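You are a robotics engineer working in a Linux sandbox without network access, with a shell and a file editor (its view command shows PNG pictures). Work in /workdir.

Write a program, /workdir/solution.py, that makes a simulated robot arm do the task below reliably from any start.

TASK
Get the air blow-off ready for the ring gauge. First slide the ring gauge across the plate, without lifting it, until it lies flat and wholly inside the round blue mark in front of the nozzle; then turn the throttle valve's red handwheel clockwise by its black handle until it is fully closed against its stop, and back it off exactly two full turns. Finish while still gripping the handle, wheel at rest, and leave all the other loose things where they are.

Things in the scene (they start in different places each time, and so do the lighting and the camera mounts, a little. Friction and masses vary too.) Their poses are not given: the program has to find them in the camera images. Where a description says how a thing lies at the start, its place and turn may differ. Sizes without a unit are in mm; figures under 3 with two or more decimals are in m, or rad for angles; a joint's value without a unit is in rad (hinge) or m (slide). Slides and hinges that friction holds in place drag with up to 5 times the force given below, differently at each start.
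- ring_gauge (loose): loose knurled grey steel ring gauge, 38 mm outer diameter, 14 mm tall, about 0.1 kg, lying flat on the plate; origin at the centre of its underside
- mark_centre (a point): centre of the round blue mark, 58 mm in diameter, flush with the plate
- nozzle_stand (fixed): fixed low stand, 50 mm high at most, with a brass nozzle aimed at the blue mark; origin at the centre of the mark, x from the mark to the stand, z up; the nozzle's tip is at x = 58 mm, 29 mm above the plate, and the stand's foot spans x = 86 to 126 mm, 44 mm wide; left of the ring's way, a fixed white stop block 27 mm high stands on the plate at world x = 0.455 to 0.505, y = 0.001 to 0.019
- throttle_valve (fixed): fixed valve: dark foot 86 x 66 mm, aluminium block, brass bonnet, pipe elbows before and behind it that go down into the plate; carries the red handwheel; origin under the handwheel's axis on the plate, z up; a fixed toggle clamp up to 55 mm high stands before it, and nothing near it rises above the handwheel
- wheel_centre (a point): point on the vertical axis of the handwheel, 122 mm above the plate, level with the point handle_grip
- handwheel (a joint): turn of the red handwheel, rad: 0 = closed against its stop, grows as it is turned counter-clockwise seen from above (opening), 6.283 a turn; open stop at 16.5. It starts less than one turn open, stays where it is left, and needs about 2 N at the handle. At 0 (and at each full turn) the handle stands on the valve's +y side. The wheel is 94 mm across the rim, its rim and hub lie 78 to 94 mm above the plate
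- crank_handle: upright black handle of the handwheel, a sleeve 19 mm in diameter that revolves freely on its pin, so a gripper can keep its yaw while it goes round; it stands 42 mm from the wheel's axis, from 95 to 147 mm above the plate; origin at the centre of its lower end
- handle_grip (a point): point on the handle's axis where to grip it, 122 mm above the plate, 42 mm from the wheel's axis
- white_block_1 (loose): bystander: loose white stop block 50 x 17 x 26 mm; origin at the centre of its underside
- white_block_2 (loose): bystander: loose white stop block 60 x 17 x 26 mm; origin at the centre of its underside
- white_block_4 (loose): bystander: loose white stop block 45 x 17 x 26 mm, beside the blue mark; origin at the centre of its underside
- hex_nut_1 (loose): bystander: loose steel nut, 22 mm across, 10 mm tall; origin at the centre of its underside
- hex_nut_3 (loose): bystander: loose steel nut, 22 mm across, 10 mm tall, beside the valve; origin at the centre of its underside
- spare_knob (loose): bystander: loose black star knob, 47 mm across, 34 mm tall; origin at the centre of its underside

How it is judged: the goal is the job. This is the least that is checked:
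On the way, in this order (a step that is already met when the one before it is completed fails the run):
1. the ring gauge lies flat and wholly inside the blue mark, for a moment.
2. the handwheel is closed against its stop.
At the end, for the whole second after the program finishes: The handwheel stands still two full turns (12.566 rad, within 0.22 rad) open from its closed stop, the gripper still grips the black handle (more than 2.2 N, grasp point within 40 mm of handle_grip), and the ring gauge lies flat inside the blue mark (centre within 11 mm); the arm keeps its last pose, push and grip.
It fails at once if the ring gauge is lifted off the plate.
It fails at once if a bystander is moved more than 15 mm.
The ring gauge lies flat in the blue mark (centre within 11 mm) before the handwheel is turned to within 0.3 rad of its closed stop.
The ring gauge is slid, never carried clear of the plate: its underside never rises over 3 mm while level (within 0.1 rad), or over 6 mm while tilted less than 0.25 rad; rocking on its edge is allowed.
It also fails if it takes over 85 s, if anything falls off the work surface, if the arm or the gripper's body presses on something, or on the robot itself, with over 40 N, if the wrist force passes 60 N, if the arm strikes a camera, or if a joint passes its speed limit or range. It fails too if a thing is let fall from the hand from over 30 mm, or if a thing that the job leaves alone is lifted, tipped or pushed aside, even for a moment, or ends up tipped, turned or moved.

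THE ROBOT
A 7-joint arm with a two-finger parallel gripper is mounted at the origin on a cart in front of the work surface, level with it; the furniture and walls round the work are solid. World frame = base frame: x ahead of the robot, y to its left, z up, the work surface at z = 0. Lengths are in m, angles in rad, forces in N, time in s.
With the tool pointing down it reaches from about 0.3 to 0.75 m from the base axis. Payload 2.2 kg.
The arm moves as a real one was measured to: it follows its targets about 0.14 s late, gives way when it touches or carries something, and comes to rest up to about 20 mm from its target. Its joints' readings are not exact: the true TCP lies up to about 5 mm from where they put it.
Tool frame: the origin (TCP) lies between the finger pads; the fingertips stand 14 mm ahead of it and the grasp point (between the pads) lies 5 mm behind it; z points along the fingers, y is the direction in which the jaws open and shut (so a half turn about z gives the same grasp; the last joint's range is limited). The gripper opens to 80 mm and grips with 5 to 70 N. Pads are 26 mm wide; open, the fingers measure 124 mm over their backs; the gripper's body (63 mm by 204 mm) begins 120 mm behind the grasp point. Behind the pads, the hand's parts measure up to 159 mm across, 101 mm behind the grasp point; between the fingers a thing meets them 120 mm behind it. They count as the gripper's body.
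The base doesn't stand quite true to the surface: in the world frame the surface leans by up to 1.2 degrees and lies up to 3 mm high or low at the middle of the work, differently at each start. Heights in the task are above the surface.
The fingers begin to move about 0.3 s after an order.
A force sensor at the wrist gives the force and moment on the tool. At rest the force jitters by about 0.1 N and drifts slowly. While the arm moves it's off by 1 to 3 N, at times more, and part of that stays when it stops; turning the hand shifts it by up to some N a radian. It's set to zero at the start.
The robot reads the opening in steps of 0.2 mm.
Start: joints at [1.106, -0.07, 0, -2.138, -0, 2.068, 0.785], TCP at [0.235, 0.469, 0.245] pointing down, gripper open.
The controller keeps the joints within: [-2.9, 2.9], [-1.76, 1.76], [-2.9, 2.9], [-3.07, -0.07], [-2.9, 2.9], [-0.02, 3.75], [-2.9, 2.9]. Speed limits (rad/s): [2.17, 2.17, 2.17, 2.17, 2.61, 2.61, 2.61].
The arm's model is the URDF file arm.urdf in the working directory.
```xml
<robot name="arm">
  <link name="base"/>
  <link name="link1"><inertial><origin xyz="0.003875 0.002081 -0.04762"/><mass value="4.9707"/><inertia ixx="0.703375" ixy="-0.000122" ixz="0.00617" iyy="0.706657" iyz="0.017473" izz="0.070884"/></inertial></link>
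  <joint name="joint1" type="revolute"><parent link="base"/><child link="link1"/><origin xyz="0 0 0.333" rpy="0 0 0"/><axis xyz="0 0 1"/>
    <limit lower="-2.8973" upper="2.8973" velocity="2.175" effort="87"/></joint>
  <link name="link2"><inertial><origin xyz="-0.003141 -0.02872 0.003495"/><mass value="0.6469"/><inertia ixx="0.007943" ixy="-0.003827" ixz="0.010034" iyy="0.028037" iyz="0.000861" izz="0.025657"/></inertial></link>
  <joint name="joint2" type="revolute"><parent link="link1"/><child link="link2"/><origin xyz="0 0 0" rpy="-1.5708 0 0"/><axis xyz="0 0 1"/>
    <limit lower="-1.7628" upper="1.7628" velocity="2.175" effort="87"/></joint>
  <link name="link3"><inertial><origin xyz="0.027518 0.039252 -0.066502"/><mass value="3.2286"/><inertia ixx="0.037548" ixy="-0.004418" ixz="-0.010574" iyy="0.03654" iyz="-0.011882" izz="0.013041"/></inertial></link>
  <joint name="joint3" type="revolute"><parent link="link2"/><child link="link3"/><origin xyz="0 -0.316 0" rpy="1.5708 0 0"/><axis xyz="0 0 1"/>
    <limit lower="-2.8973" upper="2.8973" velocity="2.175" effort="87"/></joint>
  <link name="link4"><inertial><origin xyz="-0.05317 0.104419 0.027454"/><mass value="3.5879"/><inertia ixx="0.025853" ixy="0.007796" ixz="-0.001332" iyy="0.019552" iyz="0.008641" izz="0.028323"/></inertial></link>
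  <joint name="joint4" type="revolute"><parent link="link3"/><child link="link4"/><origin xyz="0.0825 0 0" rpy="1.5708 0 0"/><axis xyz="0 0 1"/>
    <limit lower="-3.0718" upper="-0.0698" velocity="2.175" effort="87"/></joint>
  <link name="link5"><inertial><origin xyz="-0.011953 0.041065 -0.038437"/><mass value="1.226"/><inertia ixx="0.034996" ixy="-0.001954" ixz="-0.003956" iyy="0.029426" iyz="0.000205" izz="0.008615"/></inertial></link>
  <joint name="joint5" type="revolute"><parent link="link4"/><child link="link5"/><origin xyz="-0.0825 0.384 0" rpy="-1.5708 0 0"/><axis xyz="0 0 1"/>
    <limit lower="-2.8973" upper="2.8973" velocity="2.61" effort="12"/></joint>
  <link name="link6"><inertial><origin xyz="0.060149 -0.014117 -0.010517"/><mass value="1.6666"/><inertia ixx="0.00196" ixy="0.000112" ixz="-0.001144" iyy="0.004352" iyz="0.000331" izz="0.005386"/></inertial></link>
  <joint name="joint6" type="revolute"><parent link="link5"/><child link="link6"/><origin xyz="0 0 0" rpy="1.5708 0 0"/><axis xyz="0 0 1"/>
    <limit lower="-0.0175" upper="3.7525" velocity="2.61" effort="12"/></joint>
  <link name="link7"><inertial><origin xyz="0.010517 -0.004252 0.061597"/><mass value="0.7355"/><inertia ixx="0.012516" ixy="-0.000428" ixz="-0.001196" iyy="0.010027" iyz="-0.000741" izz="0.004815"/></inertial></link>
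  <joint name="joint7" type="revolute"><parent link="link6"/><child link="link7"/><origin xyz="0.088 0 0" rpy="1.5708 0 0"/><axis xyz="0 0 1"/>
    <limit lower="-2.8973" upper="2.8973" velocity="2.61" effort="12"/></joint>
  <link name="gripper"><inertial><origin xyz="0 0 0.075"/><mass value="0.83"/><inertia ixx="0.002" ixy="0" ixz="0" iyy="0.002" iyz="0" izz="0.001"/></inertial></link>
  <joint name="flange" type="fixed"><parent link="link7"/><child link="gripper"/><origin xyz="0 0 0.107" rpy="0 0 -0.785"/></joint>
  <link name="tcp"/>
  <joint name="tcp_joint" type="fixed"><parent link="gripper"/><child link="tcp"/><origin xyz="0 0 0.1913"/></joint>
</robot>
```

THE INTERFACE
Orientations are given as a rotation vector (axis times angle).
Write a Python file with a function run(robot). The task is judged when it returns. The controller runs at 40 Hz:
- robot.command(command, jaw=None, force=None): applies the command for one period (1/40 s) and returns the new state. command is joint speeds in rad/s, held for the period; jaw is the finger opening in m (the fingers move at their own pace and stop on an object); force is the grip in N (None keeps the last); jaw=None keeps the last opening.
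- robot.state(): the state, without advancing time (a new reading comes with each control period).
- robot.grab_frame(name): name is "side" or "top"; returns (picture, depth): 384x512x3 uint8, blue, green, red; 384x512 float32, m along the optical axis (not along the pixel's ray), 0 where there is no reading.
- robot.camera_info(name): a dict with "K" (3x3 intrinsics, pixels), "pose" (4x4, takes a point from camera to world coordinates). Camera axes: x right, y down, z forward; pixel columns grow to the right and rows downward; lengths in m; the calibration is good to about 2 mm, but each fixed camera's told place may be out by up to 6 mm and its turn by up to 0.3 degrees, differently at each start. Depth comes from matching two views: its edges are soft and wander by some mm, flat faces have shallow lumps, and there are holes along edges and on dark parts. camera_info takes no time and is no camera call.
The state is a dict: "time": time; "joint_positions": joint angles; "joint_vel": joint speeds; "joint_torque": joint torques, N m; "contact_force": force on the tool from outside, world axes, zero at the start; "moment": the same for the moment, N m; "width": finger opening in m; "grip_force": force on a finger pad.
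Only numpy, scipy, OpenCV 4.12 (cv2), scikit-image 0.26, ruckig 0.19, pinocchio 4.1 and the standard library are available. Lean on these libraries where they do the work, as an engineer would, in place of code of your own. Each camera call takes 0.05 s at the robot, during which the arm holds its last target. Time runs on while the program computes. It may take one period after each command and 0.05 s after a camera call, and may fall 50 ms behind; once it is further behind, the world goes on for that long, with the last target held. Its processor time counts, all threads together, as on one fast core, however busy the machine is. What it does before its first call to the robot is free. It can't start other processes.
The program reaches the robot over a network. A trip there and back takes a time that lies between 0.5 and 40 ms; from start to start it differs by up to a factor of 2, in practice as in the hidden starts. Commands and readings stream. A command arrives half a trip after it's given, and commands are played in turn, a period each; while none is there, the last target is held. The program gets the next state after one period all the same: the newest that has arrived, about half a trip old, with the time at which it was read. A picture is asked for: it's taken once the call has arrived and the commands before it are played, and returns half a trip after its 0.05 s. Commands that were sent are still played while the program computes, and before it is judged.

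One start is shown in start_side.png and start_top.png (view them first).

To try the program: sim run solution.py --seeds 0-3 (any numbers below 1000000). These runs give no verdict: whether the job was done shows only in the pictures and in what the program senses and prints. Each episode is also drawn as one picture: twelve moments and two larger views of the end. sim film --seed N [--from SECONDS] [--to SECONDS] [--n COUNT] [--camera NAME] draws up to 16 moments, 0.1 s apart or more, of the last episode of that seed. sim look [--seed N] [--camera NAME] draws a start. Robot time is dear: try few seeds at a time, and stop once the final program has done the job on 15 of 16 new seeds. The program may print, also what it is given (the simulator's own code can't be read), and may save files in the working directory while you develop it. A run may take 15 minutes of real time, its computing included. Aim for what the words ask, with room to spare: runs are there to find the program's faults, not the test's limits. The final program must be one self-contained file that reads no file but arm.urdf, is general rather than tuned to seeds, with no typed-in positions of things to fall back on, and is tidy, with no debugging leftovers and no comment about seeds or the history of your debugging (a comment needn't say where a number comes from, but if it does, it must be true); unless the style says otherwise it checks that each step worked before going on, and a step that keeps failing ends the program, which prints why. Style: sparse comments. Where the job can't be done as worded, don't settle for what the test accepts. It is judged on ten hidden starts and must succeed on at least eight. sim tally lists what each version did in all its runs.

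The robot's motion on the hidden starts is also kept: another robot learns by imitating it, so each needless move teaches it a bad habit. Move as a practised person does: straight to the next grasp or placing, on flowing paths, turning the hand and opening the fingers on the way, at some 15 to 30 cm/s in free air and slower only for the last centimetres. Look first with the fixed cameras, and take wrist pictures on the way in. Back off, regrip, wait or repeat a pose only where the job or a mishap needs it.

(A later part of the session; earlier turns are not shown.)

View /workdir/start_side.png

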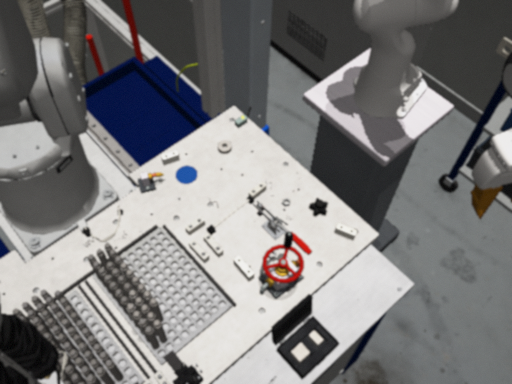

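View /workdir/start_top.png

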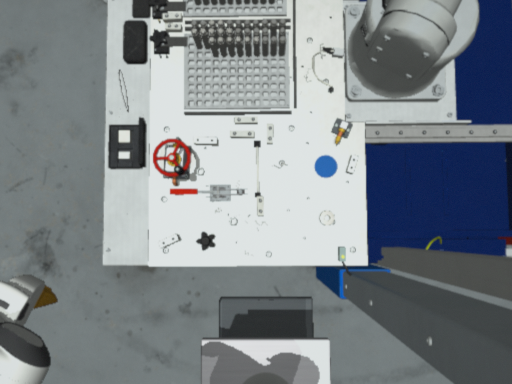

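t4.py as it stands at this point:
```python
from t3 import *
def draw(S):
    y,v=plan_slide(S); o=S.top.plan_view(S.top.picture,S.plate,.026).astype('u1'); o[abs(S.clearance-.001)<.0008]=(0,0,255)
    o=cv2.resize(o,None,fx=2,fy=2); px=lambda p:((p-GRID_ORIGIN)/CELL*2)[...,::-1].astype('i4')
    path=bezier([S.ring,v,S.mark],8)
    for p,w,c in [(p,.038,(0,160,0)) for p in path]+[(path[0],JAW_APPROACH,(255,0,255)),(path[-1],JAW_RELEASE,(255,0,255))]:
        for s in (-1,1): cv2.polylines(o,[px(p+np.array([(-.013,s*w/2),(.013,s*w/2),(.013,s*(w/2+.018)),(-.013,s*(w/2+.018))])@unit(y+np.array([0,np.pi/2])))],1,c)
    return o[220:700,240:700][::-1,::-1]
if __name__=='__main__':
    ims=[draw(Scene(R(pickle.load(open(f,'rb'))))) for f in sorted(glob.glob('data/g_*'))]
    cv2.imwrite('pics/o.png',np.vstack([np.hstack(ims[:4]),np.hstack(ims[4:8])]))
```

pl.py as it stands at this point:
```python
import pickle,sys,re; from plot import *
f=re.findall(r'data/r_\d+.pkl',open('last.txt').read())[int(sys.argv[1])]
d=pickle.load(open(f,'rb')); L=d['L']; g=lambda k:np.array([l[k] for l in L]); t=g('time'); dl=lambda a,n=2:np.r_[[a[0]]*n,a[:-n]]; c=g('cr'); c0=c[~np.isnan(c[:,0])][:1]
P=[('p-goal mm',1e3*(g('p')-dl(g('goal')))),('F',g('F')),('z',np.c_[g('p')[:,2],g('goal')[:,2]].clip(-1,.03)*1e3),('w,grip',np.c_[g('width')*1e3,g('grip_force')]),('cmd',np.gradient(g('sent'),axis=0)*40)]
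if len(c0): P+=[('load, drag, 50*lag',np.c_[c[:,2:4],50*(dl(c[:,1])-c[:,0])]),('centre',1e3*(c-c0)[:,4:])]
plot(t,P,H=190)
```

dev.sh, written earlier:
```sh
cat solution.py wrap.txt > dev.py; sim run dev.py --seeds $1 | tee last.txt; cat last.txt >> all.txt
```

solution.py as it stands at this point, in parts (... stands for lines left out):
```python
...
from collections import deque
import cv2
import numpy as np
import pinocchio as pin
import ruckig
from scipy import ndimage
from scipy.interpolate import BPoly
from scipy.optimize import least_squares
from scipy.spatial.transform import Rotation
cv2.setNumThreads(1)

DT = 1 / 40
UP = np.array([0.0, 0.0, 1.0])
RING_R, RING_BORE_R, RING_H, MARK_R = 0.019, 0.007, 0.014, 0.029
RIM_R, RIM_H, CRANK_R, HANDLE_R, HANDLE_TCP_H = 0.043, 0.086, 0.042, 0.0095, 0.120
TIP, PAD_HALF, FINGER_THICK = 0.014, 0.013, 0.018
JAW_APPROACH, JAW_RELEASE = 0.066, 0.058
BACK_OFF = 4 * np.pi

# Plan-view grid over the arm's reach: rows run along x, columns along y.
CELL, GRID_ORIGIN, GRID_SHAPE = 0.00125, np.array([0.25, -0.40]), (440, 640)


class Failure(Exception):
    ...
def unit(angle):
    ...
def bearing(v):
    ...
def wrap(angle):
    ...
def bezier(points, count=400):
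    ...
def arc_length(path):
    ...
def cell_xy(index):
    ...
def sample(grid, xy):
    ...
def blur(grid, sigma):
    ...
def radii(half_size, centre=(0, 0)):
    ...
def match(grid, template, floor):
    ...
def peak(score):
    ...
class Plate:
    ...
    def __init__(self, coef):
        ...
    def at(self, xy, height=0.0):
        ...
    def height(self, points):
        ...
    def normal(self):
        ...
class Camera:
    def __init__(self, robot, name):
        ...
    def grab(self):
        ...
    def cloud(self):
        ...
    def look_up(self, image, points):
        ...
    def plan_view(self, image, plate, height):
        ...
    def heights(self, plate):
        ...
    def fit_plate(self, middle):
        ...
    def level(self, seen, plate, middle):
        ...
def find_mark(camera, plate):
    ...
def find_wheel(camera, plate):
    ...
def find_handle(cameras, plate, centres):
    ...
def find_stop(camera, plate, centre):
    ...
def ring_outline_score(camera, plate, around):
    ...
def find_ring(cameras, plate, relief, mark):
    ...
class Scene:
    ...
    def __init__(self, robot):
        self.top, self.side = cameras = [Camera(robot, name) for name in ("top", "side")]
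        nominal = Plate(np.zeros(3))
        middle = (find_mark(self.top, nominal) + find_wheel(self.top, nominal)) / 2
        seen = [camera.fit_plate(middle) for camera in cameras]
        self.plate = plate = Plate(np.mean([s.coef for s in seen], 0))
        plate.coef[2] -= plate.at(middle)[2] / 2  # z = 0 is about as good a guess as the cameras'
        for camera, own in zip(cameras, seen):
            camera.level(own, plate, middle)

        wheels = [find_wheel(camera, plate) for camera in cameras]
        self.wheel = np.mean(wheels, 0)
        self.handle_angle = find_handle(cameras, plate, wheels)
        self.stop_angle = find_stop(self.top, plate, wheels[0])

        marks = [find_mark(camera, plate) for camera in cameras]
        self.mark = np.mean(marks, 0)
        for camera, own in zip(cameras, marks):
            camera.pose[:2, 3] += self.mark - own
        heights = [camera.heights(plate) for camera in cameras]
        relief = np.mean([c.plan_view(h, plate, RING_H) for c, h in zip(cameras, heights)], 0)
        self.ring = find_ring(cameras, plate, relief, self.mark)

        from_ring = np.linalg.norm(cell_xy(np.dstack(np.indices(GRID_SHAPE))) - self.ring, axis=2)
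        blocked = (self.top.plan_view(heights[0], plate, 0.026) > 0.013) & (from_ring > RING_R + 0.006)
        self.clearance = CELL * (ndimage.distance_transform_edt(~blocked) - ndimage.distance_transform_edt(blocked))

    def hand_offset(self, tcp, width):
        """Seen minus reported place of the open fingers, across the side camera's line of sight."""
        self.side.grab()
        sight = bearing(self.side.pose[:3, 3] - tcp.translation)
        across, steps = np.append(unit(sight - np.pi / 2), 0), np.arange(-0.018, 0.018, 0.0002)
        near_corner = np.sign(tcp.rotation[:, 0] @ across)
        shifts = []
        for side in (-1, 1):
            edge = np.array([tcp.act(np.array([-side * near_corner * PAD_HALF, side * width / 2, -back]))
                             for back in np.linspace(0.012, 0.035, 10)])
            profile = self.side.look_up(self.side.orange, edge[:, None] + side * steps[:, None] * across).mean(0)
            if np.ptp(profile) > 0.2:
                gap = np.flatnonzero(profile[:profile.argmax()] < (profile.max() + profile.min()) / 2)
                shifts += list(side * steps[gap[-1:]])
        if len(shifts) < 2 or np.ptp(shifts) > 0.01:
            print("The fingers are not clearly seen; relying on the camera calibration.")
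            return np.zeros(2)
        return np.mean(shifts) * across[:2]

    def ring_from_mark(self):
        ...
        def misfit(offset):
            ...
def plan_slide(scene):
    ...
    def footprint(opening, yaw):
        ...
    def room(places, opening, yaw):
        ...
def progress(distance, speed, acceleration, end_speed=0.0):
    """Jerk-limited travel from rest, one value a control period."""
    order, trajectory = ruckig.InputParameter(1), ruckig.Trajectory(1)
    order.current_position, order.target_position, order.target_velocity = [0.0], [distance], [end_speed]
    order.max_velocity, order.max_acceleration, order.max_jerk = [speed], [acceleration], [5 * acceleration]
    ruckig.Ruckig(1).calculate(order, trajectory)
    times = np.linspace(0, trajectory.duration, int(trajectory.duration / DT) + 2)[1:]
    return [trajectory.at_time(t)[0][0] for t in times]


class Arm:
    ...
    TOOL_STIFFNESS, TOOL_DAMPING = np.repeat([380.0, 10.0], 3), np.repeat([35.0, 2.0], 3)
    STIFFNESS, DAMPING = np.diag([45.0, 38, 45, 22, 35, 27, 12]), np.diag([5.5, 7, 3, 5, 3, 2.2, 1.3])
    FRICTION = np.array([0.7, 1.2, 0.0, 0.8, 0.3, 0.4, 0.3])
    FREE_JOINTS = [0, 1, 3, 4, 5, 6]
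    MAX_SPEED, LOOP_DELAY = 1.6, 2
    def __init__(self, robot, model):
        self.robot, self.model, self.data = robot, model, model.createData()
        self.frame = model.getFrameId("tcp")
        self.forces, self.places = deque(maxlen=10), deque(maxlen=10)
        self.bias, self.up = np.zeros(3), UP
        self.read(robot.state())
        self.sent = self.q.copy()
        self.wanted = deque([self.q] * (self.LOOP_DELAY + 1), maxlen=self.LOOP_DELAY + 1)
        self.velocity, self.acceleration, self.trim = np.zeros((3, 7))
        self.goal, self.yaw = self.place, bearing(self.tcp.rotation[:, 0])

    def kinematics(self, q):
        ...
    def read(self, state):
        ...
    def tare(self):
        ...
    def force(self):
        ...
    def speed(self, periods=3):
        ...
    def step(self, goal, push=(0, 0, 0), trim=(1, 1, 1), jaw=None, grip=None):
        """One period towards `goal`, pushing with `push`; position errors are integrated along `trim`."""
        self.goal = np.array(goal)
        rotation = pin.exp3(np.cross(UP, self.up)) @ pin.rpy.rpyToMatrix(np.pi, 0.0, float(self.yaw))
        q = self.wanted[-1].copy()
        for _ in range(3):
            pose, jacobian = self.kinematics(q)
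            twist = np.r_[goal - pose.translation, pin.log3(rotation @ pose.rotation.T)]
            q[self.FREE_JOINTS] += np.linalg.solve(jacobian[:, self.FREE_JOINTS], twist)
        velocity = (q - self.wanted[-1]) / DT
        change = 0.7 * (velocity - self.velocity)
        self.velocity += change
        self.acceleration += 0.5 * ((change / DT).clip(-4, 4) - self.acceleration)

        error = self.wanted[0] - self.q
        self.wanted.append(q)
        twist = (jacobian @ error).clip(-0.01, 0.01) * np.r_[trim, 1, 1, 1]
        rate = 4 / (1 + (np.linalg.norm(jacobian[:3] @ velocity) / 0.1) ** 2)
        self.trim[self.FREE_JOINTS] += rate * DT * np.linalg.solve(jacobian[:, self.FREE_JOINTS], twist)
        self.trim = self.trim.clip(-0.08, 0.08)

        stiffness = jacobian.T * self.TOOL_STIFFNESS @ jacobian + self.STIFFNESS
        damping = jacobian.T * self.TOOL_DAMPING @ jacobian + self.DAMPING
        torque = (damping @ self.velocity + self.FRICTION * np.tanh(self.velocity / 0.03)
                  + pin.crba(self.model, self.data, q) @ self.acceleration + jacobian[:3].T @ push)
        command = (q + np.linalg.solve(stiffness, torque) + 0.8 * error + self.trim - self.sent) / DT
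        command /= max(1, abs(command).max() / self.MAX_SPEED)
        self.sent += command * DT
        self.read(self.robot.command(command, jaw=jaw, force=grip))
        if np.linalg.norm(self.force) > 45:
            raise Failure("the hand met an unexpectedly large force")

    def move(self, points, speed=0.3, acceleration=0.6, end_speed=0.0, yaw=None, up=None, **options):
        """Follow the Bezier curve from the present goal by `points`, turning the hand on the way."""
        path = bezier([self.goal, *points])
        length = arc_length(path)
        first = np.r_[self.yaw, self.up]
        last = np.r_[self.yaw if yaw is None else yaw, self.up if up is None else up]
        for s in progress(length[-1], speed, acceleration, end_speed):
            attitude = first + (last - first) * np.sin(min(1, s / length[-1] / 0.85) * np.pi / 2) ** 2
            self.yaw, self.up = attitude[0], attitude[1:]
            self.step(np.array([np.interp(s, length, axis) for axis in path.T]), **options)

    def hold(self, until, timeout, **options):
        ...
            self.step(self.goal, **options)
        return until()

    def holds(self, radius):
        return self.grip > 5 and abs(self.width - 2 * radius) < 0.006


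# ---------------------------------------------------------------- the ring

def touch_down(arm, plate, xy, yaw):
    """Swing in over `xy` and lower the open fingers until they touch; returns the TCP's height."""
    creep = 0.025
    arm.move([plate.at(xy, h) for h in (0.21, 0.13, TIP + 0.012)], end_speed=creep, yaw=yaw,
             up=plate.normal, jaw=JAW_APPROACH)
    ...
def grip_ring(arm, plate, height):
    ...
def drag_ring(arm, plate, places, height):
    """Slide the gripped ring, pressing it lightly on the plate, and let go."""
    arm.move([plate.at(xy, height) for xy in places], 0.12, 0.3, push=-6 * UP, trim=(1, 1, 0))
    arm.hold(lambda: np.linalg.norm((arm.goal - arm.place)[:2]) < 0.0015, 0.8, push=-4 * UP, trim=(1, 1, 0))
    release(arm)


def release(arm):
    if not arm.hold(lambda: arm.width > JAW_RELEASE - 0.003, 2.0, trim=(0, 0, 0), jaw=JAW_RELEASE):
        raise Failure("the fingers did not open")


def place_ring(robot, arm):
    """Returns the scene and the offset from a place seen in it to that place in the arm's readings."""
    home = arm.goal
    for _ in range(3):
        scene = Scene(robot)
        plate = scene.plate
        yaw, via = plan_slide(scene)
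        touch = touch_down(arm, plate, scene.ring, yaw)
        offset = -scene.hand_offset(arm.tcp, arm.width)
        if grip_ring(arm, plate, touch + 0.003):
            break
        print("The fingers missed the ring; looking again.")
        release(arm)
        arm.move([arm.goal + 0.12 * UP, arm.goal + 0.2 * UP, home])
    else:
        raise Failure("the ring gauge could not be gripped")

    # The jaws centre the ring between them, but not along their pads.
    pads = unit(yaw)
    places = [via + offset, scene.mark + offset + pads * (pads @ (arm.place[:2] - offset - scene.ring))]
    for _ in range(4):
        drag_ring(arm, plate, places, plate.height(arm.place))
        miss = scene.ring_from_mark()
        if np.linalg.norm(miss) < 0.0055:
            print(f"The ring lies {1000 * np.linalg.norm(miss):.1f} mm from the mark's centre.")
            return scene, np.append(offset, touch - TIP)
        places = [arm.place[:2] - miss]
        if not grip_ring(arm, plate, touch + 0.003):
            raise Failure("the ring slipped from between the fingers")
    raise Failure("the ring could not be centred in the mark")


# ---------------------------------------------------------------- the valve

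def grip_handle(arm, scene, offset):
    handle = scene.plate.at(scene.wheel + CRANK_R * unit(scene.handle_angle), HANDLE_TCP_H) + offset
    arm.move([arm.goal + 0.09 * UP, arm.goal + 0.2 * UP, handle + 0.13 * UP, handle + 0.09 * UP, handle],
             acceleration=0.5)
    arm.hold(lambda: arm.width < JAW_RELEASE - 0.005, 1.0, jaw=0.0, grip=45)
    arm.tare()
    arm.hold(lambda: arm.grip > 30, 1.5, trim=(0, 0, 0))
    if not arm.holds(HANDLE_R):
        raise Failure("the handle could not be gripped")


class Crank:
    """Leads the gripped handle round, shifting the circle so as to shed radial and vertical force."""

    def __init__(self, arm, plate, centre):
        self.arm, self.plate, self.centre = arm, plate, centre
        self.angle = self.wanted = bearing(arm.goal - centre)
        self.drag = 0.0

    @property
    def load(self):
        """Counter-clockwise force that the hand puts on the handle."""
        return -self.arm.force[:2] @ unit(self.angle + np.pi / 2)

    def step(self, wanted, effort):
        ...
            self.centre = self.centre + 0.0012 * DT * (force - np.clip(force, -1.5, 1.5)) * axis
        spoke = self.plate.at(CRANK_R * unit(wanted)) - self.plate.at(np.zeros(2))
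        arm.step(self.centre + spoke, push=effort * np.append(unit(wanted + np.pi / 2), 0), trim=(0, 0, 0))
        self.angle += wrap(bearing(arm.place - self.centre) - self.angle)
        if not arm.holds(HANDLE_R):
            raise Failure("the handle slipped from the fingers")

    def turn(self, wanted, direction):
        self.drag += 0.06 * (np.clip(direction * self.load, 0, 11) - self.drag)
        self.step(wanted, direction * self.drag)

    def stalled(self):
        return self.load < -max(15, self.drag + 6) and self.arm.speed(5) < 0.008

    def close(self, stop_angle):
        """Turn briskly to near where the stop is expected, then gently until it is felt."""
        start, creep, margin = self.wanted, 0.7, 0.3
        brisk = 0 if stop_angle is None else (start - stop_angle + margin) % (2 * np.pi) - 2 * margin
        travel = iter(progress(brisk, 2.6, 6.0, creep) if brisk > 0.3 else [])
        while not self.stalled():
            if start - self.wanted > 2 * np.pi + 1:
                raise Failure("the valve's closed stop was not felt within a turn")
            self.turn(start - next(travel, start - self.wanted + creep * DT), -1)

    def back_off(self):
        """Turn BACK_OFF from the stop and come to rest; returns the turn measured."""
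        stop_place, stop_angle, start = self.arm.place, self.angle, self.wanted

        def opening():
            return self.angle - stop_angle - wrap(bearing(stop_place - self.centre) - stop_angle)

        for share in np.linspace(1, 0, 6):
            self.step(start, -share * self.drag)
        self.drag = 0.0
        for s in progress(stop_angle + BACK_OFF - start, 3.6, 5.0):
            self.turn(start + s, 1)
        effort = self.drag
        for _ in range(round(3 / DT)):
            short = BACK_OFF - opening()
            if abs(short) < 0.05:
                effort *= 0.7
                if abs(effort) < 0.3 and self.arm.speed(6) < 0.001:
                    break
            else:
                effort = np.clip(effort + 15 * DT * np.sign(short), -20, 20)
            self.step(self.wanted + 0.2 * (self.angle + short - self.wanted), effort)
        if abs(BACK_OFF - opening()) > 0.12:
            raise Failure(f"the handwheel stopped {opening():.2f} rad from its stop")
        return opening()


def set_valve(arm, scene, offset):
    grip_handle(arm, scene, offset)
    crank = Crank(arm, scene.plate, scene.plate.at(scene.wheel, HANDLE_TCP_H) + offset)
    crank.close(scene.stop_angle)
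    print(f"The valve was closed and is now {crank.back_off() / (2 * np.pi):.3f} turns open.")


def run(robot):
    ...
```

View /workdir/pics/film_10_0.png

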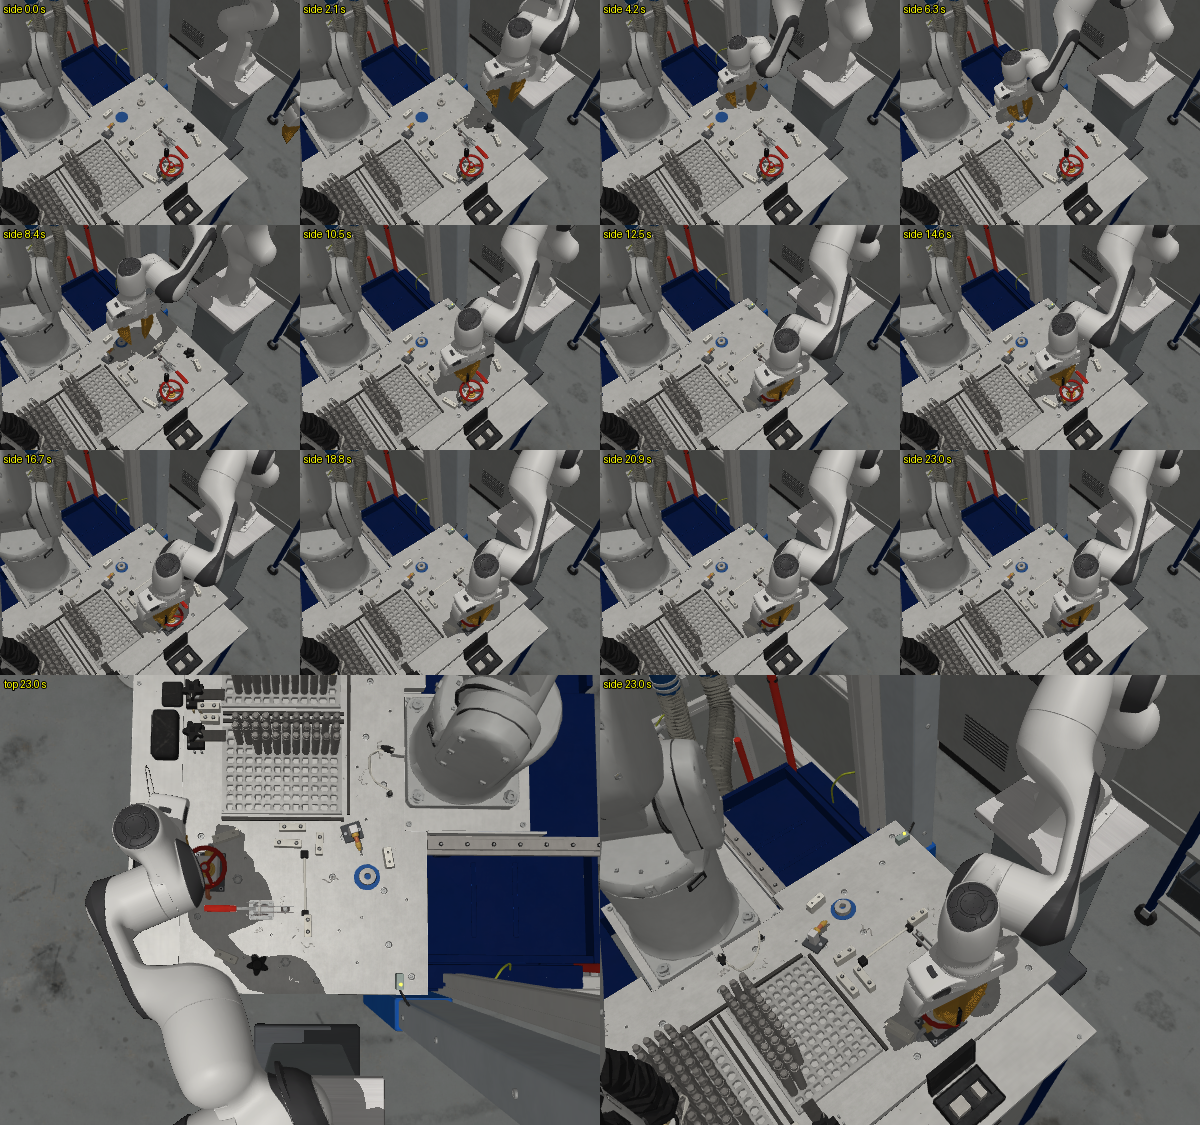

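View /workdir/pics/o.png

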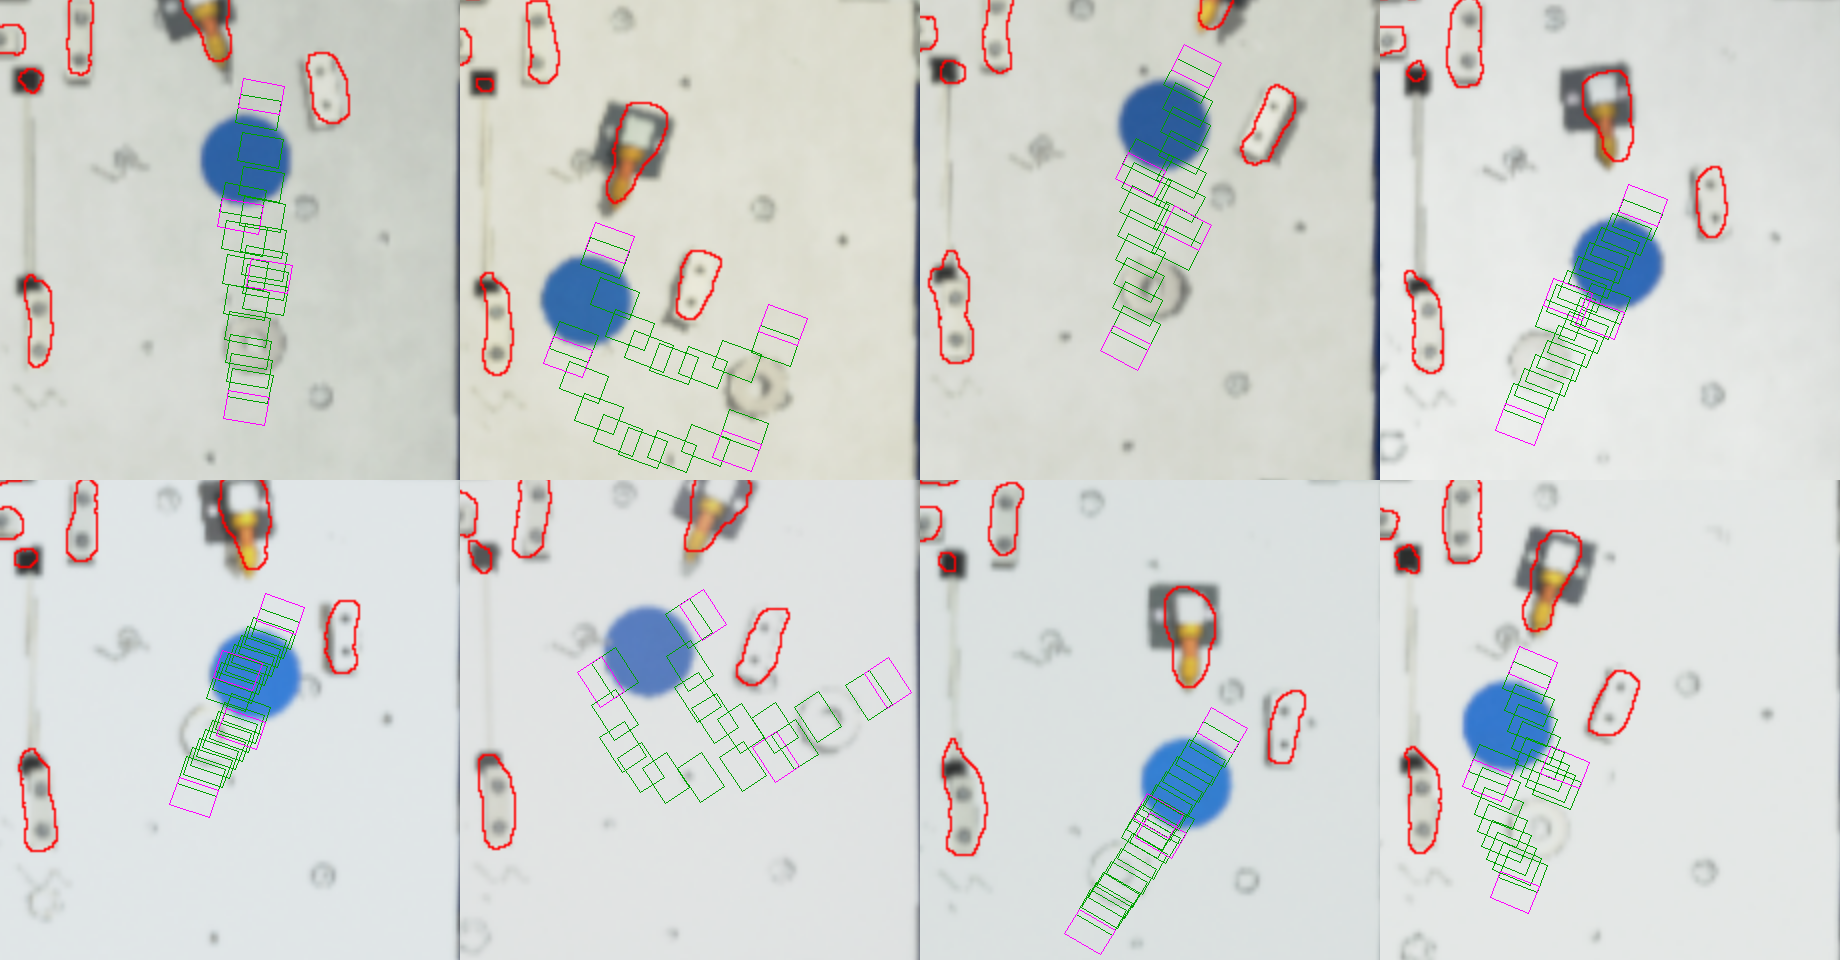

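```bash
cd /workdir; python3 - <<'E'
s=open('solution.py').read()
def rep(a,b):
    global s
    assert s.count(a)==1,a
    s=s.replace(a,b)
def between(a,b,new):
    global s
    i=s.index(a); s=s[:i]+new+s[s.index(b,i):]
rep("0.066, 0.058","0.066, 0.054")
between("        wheels = [find_wheel","        marks = [","        self.locate_valve()\n\n")
rep("middle)\n\n        self.locate_valve()","middle)\n        self.locate_valve()")
rep("    def hand_offset(",'''    def locate_valve(self):
        cameras = self.top, self.side
        wheels = [find_wheel(camera, self.plate) for camera in cameras]
        self.wheel = np.mean(wheels, 0)
        self.handle_angle = find_handle(cameras, self.plate, wheels)
        self.stop_angle = find_stop(self.top, self.plate, wheels[0])

    def hand_offset(''')
rep("self.velocity, self.acceleration, self.trim = np.zeros((3, 7))","self.velocity, self.acceleration, self.load, self.trim = np.zeros((4, 7))")
rep("self.goal, self.yaw = self.place, bearing(self.tcp.rotation[:, 0])","self.home = self.goal = self.place\n        self.yaw = bearing(self.tcp.rotation[:, 0])")
between("        torque = (damping","        command = (q","""        inertia = pin.crba(self.model, self.data, q) + 0.04 * damping
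        self.load += 0.4 * (self.FRICTION * np.tanh(velocity / 0.03) + jacobian[:3].T @ push - self.load)
        torque = damping @ self.velocity + inertia @ self.acceleration + self.load
""")
rep("self.grip > 5 and abs(self.width - 2 * radius) < 0.006","self.grip > 5 and -0.008 < self.width - 2 * radius < 0.005")
rep("speed=0.3, acceleration=0.6,","speed=0.3, acceleration=0.5,")
rep("[5 * acceleration]","[4 * acceleration]")
rep("    home = arm.goal\n","")
rep("""        release(arm)
        arm.move([arm.goal + 0.12 * UP, arm.goal + 0.2 * UP, home])
""","        clear_view(arm)\n")
between("def release(arm):","def place_ring","")
rep("# ---------------------------------------------------------------- the ring",'''def release(arm):
    if not arm.hold(lambda: arm.width > JAW_RELEASE - 0.003, 2.0, trim=(0, 0, 0), jaw=JAW_RELEASE):
        raise Failure("the fingers did not open")


def clear_view(arm):
    release(arm)
    above = np.append(arm.goal[:2], arm.home[2])
    arm.move([(arm.goal + above) / 2, above, above, arm.home])
    arm.hold(lambda: arm.speed() < 0.01, 0.5)


# ---------------------------------------------------------------- the ring''')
between("def grip_handle","class Crank",'''def grip_handle(arm, scene, offset):
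    departure = [arm.goal + 0.09 * UP, arm.goal + 0.2 * UP]
    for _ in range(3):
        handle = scene.plate.at(scene.wheel + CRANK_R * unit(scene.handle_angle), HANDLE_TCP_H) + offset
        arm.move([*departure, handle + 0.13 * UP, handle + 0.09 * UP, handle])
        arm.hold(lambda: arm.width < JAW_RELEASE - 0.005, 1.0, jaw=0.0, grip=45)
        arm.tare()
        arm.hold(lambda: arm.grip > 30, 1.5, trim=(0, 0, 0))
        if arm.holds(HANDLE_R):
            return
        print("The fingers missed the handle; looking again.")
        clear_view(arm)
        scene.top.grab()
        scene.side.grab()
        scene.locate_valve()
        departure = []
    raise Failure("the handle could not be gripped")


''')
between("    def turn(self","def set_valve",'''    def turn(self, wanted, direction):
        if self.arm.speed() > 0.015:
            self.drag += 0.1 * (np.clip(direction * self.load, 0, 11) - self.drag)
        self.step(wanted, direction * self.drag)

    def close(self, stop_angle):
        """Turn briskly to near where the stop is expected, then gently until it is felt."""
        start, creep, margin = self.wanted, 0.7, 0.3
        brisk = 0 if stop_angle is None else (start - stop_angle + margin) % (2 * np.pi) - 2 * margin
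        travel = iter(progress(brisk, 2.8, 6.0, creep) if brisk > margin else [])
        while start - self.wanted < 2 * np.pi + 1:
            self.turn(start - next(travel, start - self.wanted + creep * DT), -1)
            firm = 17 if start - self.angle > brisk else 26
            if self.load < -firm and self.arm.speed(4) < 0.008:
                return
        raise Failure("the valve's closed stop was not felt within a turn")

    def back_off(self):
        """Turn BACK_OFF from the stop and come to rest; returns the turn measured."""
        stop_place, stop_angle = self.arm.place, self.angle

        def remaining():
            return stop_angle + wrap(bearing(stop_place - self.centre) - stop_angle) + BACK_OFF - self.angle

        for wanted in np.linspace(self.wanted, stop_angle, 8)[1:]:
            self.step(wanted, 0.0)
        for s in progress(BACK_OFF, 3.6, 5.0):
            self.turn(stop_angle + s, 1)
        for _ in range(3):
            direction = np.sign(remaining())
            for _ in range(round(2 / DT)):
                if direction * remaining() < 0.04:
                    break
                self.step(self.wanted + direction * 0.3 * DT, direction * self.drag)
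            rest = self.angle
            for period in range(round(2 / DT)):
                self.step(self.wanted + 0.15 * (rest - self.wanted), 0.0)
                if period >= 10 and self.arm.speed(6) < 0.001:
                    break
            if abs(remaining()) < 0.08:
                return BACK_OFF - remaining()
        raise Failure(f"the handwheel would not settle: {remaining():.2f} rad remain")


''')
rep("        self.drag = 0.0\n\n    @property","        self.drag = 2.0\n\n    @property")
open('solution.py','w').write(s)
E
cp wrap.txt wrap_plain.txt; cat >> wrap.txt <<'E'
_hook(Crank,'close',lambda s,r:EX.update(pic_stop={n:s.arm.robot.grab_frame(n) for n in ('top','side')}))
E
cat > chk.py <<'E'
from t4 import *
import re,sys
np.set_printoptions(precision=1,suppress=True)
txt=open(sys.argv[1] if len(sys.argv)>1 else 'last.txt').read(); cols=[]
for seed,f in re.findall(r'seed (\d+): .*?(data/r_\d+.pkl)',txt,re.S):
    d=pickle.load(open(f,'rb')); L=d['L']; g=lambda k:np.array([l[k] for l in L]); r=R(d); S=Scene(r); pl=S.plate
    if 'istop' not in d: print(seed,'INCOMPLETE'); continue
    plan=draw(S); a=S.top.plan_view(S.top.picture,pl,.026); r.k=1; S.top.grab(); S.side.grab(); b=S.top.plan_view(S.top.picture,pl,.026)
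    bl=S.top.plan_view(S.top.blue,pl,0); xy=cell_xy(np.dstack(np.indices(GRID_SHAPE))); m=np.linalg.norm(xy-S.mark,axis=2)<.027
    w=ndimage.binary_fill_holes(m&(bl<np.percentile(bl[m],90)/2)); si=S.top.pose[:3,3]-pl.at(S.mark); ring=xy[w].mean(0)+.007*si[:2]/si[2]-S.mark
    p=g('p'); F=g('F'); h=pl.height(p); n=np.arange(len(L)); held=(n>d['itouch'])&(n<d['irel'])&(g('grip_force')>12)&(g('width')<.04); c=g('cr'); ic=np.flatnonzero(~np.isnan(c[:,0]))[0]
    free=np.r_[F[:d['itouch']-6],F[d['irel']+12:ic-8]]
    dq=np.ptp([s['joint_positions'] for s in d['after']],axis=0).max()
    spoke=''
    if 'pic_stop' in d:
      for cam in (S.top,S.side):
        pts=pl.at(find_wheel(Scene(R(d)).__dict__[cam.name],pl)+unit(np.arange(0,6.2832,.01))[:,None]*np.linspace(.014,.033,9)[:,None],RIM_H)
        e=cam.look_up(cam.red,pts); d[cam.name]['frames'].append(d['pic_stop'][cam.name]); r.k=2; cam.grab(); s0=cam.look_up(cam.red,pts)
        spoke+=' %.2f'%(.01*(np.argmax([(np.roll(s0,k,0)*e).sum() for k in range(-40,41)])-40))
    print(seed,'T%.1f'%L[-1]['time'],'ring',ring*1e3,'side',np.array(d['miss']).ravel()*1e3,'ho',d['ho']*1e3,'touch %.1f rise %.1f Fz %.0f..%.0f'%(1e3*(h[d['itouch']]-TIP),1e3*(h[held].max()-h[held][0]),F[held,2][8:].min(),F[held,2].max()),'w %.1f %.1f'%(1e3*g('width')[held].min(),1e3*L[-1]['width']),'freeF %.1f'%np.linalg.norm(free,axis=1).max(),
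      'dc',1e3*(c[-1,4:]-c[ic,4:]),'drag %.1f closed %.1f stop-exp %.2f end %.3f dq %.4f grip %.0f'%(c[-1,3],c[ic,0]-d['stop'],wrap(d['stop']-(S.stop_angle or np.nan)),c[-1,0]-d['stop']-BACK_OFF,dq,min(s['grip_force'] for s in d['after'])),spoke)
    cr=lambda im,pt:(lambda u:cv2.resize(cv2.getRectSubPix(im,(60,60),tuple(u[:2]/u[2])),(150,150)))(S.side.K@((pt-S.side.pose[:3,3])@S.side.pose[:3,:3]))
    df=np.dstack([a.mean(2),a.mean(2),b.mean(2)])[70:370,110:580][::-1,::-1].astype('u1')
    cols.append(np.hstack([cv2.resize(plan,(290,300)),np.vstack([cr(d['pic_touch'],p[d['itouch']]),cr(d['pic_rel'],p[d['irel']])]),df]))
if len(cols)%2: cols.append(cols[0]*0)
for k in range(0,len(cols),8): cv2.imwrite('pics/c%d.png'%(k//8),np.vstack([np.hstack(cols[i:i+2]) for i in range(k,min(k+8,len(cols)),2)]))
E
sh dev.sh 1,5,22,25; python3 chk.py; python3 pl.py 1
```

View /workdir/pics/c0.png

View /workdir/pics/p.png

```text
seed 1: ran (21.6 s, 0.38 s of it while the program computed)
  peaks (forces smoothed over 0.04 s; joint_speed as a share of its limit): {'wrist_N': 20.29, 'joint_speed': 0.36}
  printed:
    The ring lies 2.0 mm from the mark's centre.
    The valve was closed and is now 1.996 turns open.
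    data/r_1799216569081123496.pkl
seed 5: ran (21.54 s, 0.38 s of it while the program computed)
  peaks (forces smoothed over 0.04 s; joint_speed as a share of its limit): {'wrist_N': 20.5, 'joint_speed': 0.35}
  printed:
    The ring lies 2.1 mm from the mark's centre.
    The valve was closed and is now 1.996 turns open.
    data/r_1799216566162855786.pkl
seed 22: ran (20.47 s, 0.35 s of it while the program computed)
  peaks (forces smoothed over 0.04 s; joint_speed as a share of its limit): {'wrist_N': 20.04, 'joint_speed': 0.35}
  printed:
    The ring lies 1.6 mm from the mark's centre.
    The valve was closed and is now 1.994 turns open.
    data/r_1799216565234751604.pkl
seed 25: ran (20.27 s, 0.35 s of it while the program computed)
  peaks (forces smoothed over 0.04 s; joint_speed as a share of its limit): {'wrist_N': 20.01, 'joint_speed': 0.37}
  printed:
    The ring lies 2.3 mm from the mark's centre.
    The valve was closed and is now 1.996 turns open.
    data/r_1799216565091739340.pkl
seed 1 drawn, picture: /workdir/pics/film_14_1.png
seed 5 drawn, picture: /workdir/pics/film_14_5.png
seed 22 drawn, picture: /workdir/pics/film_14_22.png
seed 25 drawn, picture: /workdir/pics/film_14_25.png
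4 run
1 T19.1 ring [ 0.  -1.3] side [ 0.2 -2. ] ho [-4.1  3.2] touch -0.2 rise 0.1 Fz 1..7 w 33.9 16.0 freeF 3.8 dc [-3.6  2.4  1. ] drag 6.5 closed 1.7 stop-exp -0.07 end -0.034 dq 0.0000 grip 45  -0.07 -0.06
5 T19.1 ring [-0.5  0.8] side [-2.  -0.7] ho [-1.1  0.8] touch 0.4 rise 0.1 Fz 1..7 w 34.1 16.0 freeF 3.2 dc [-1.8  1.5  1.4] drag 6.0 closed 3.9 stop-exp -0.05 end -0.045 dq 0.0000 grip 45  -0.06 -0.05
22 T18.0 ring [-0.1  0.6] side [-1.6 -0.4] ho [-2.3  1.7] touch -1.5 rise 0.1 Fz 3..10 w 34.1 16.0 freeF 3.0 dc [-1.9 -0.7  1.7] drag 3.3 closed 2.8 stop-exp 0.00 end -0.080 dq 0.0000 grip 45  -0.07 -0.07
25 T17.8 ring [-3.1  0.8] side [-2.3  0. ] ho [-3.8  3.2] touch 0.0 rise 0.2 Fz 1..7 w 34.1 16.0 freeF 3.6 dc [-1.9 -2.   2.3] drag 3.9 closed 2.2 stop-exp -0.02 end -0.064 dq 0.0000 grip 45  -0.06 -0.05
```

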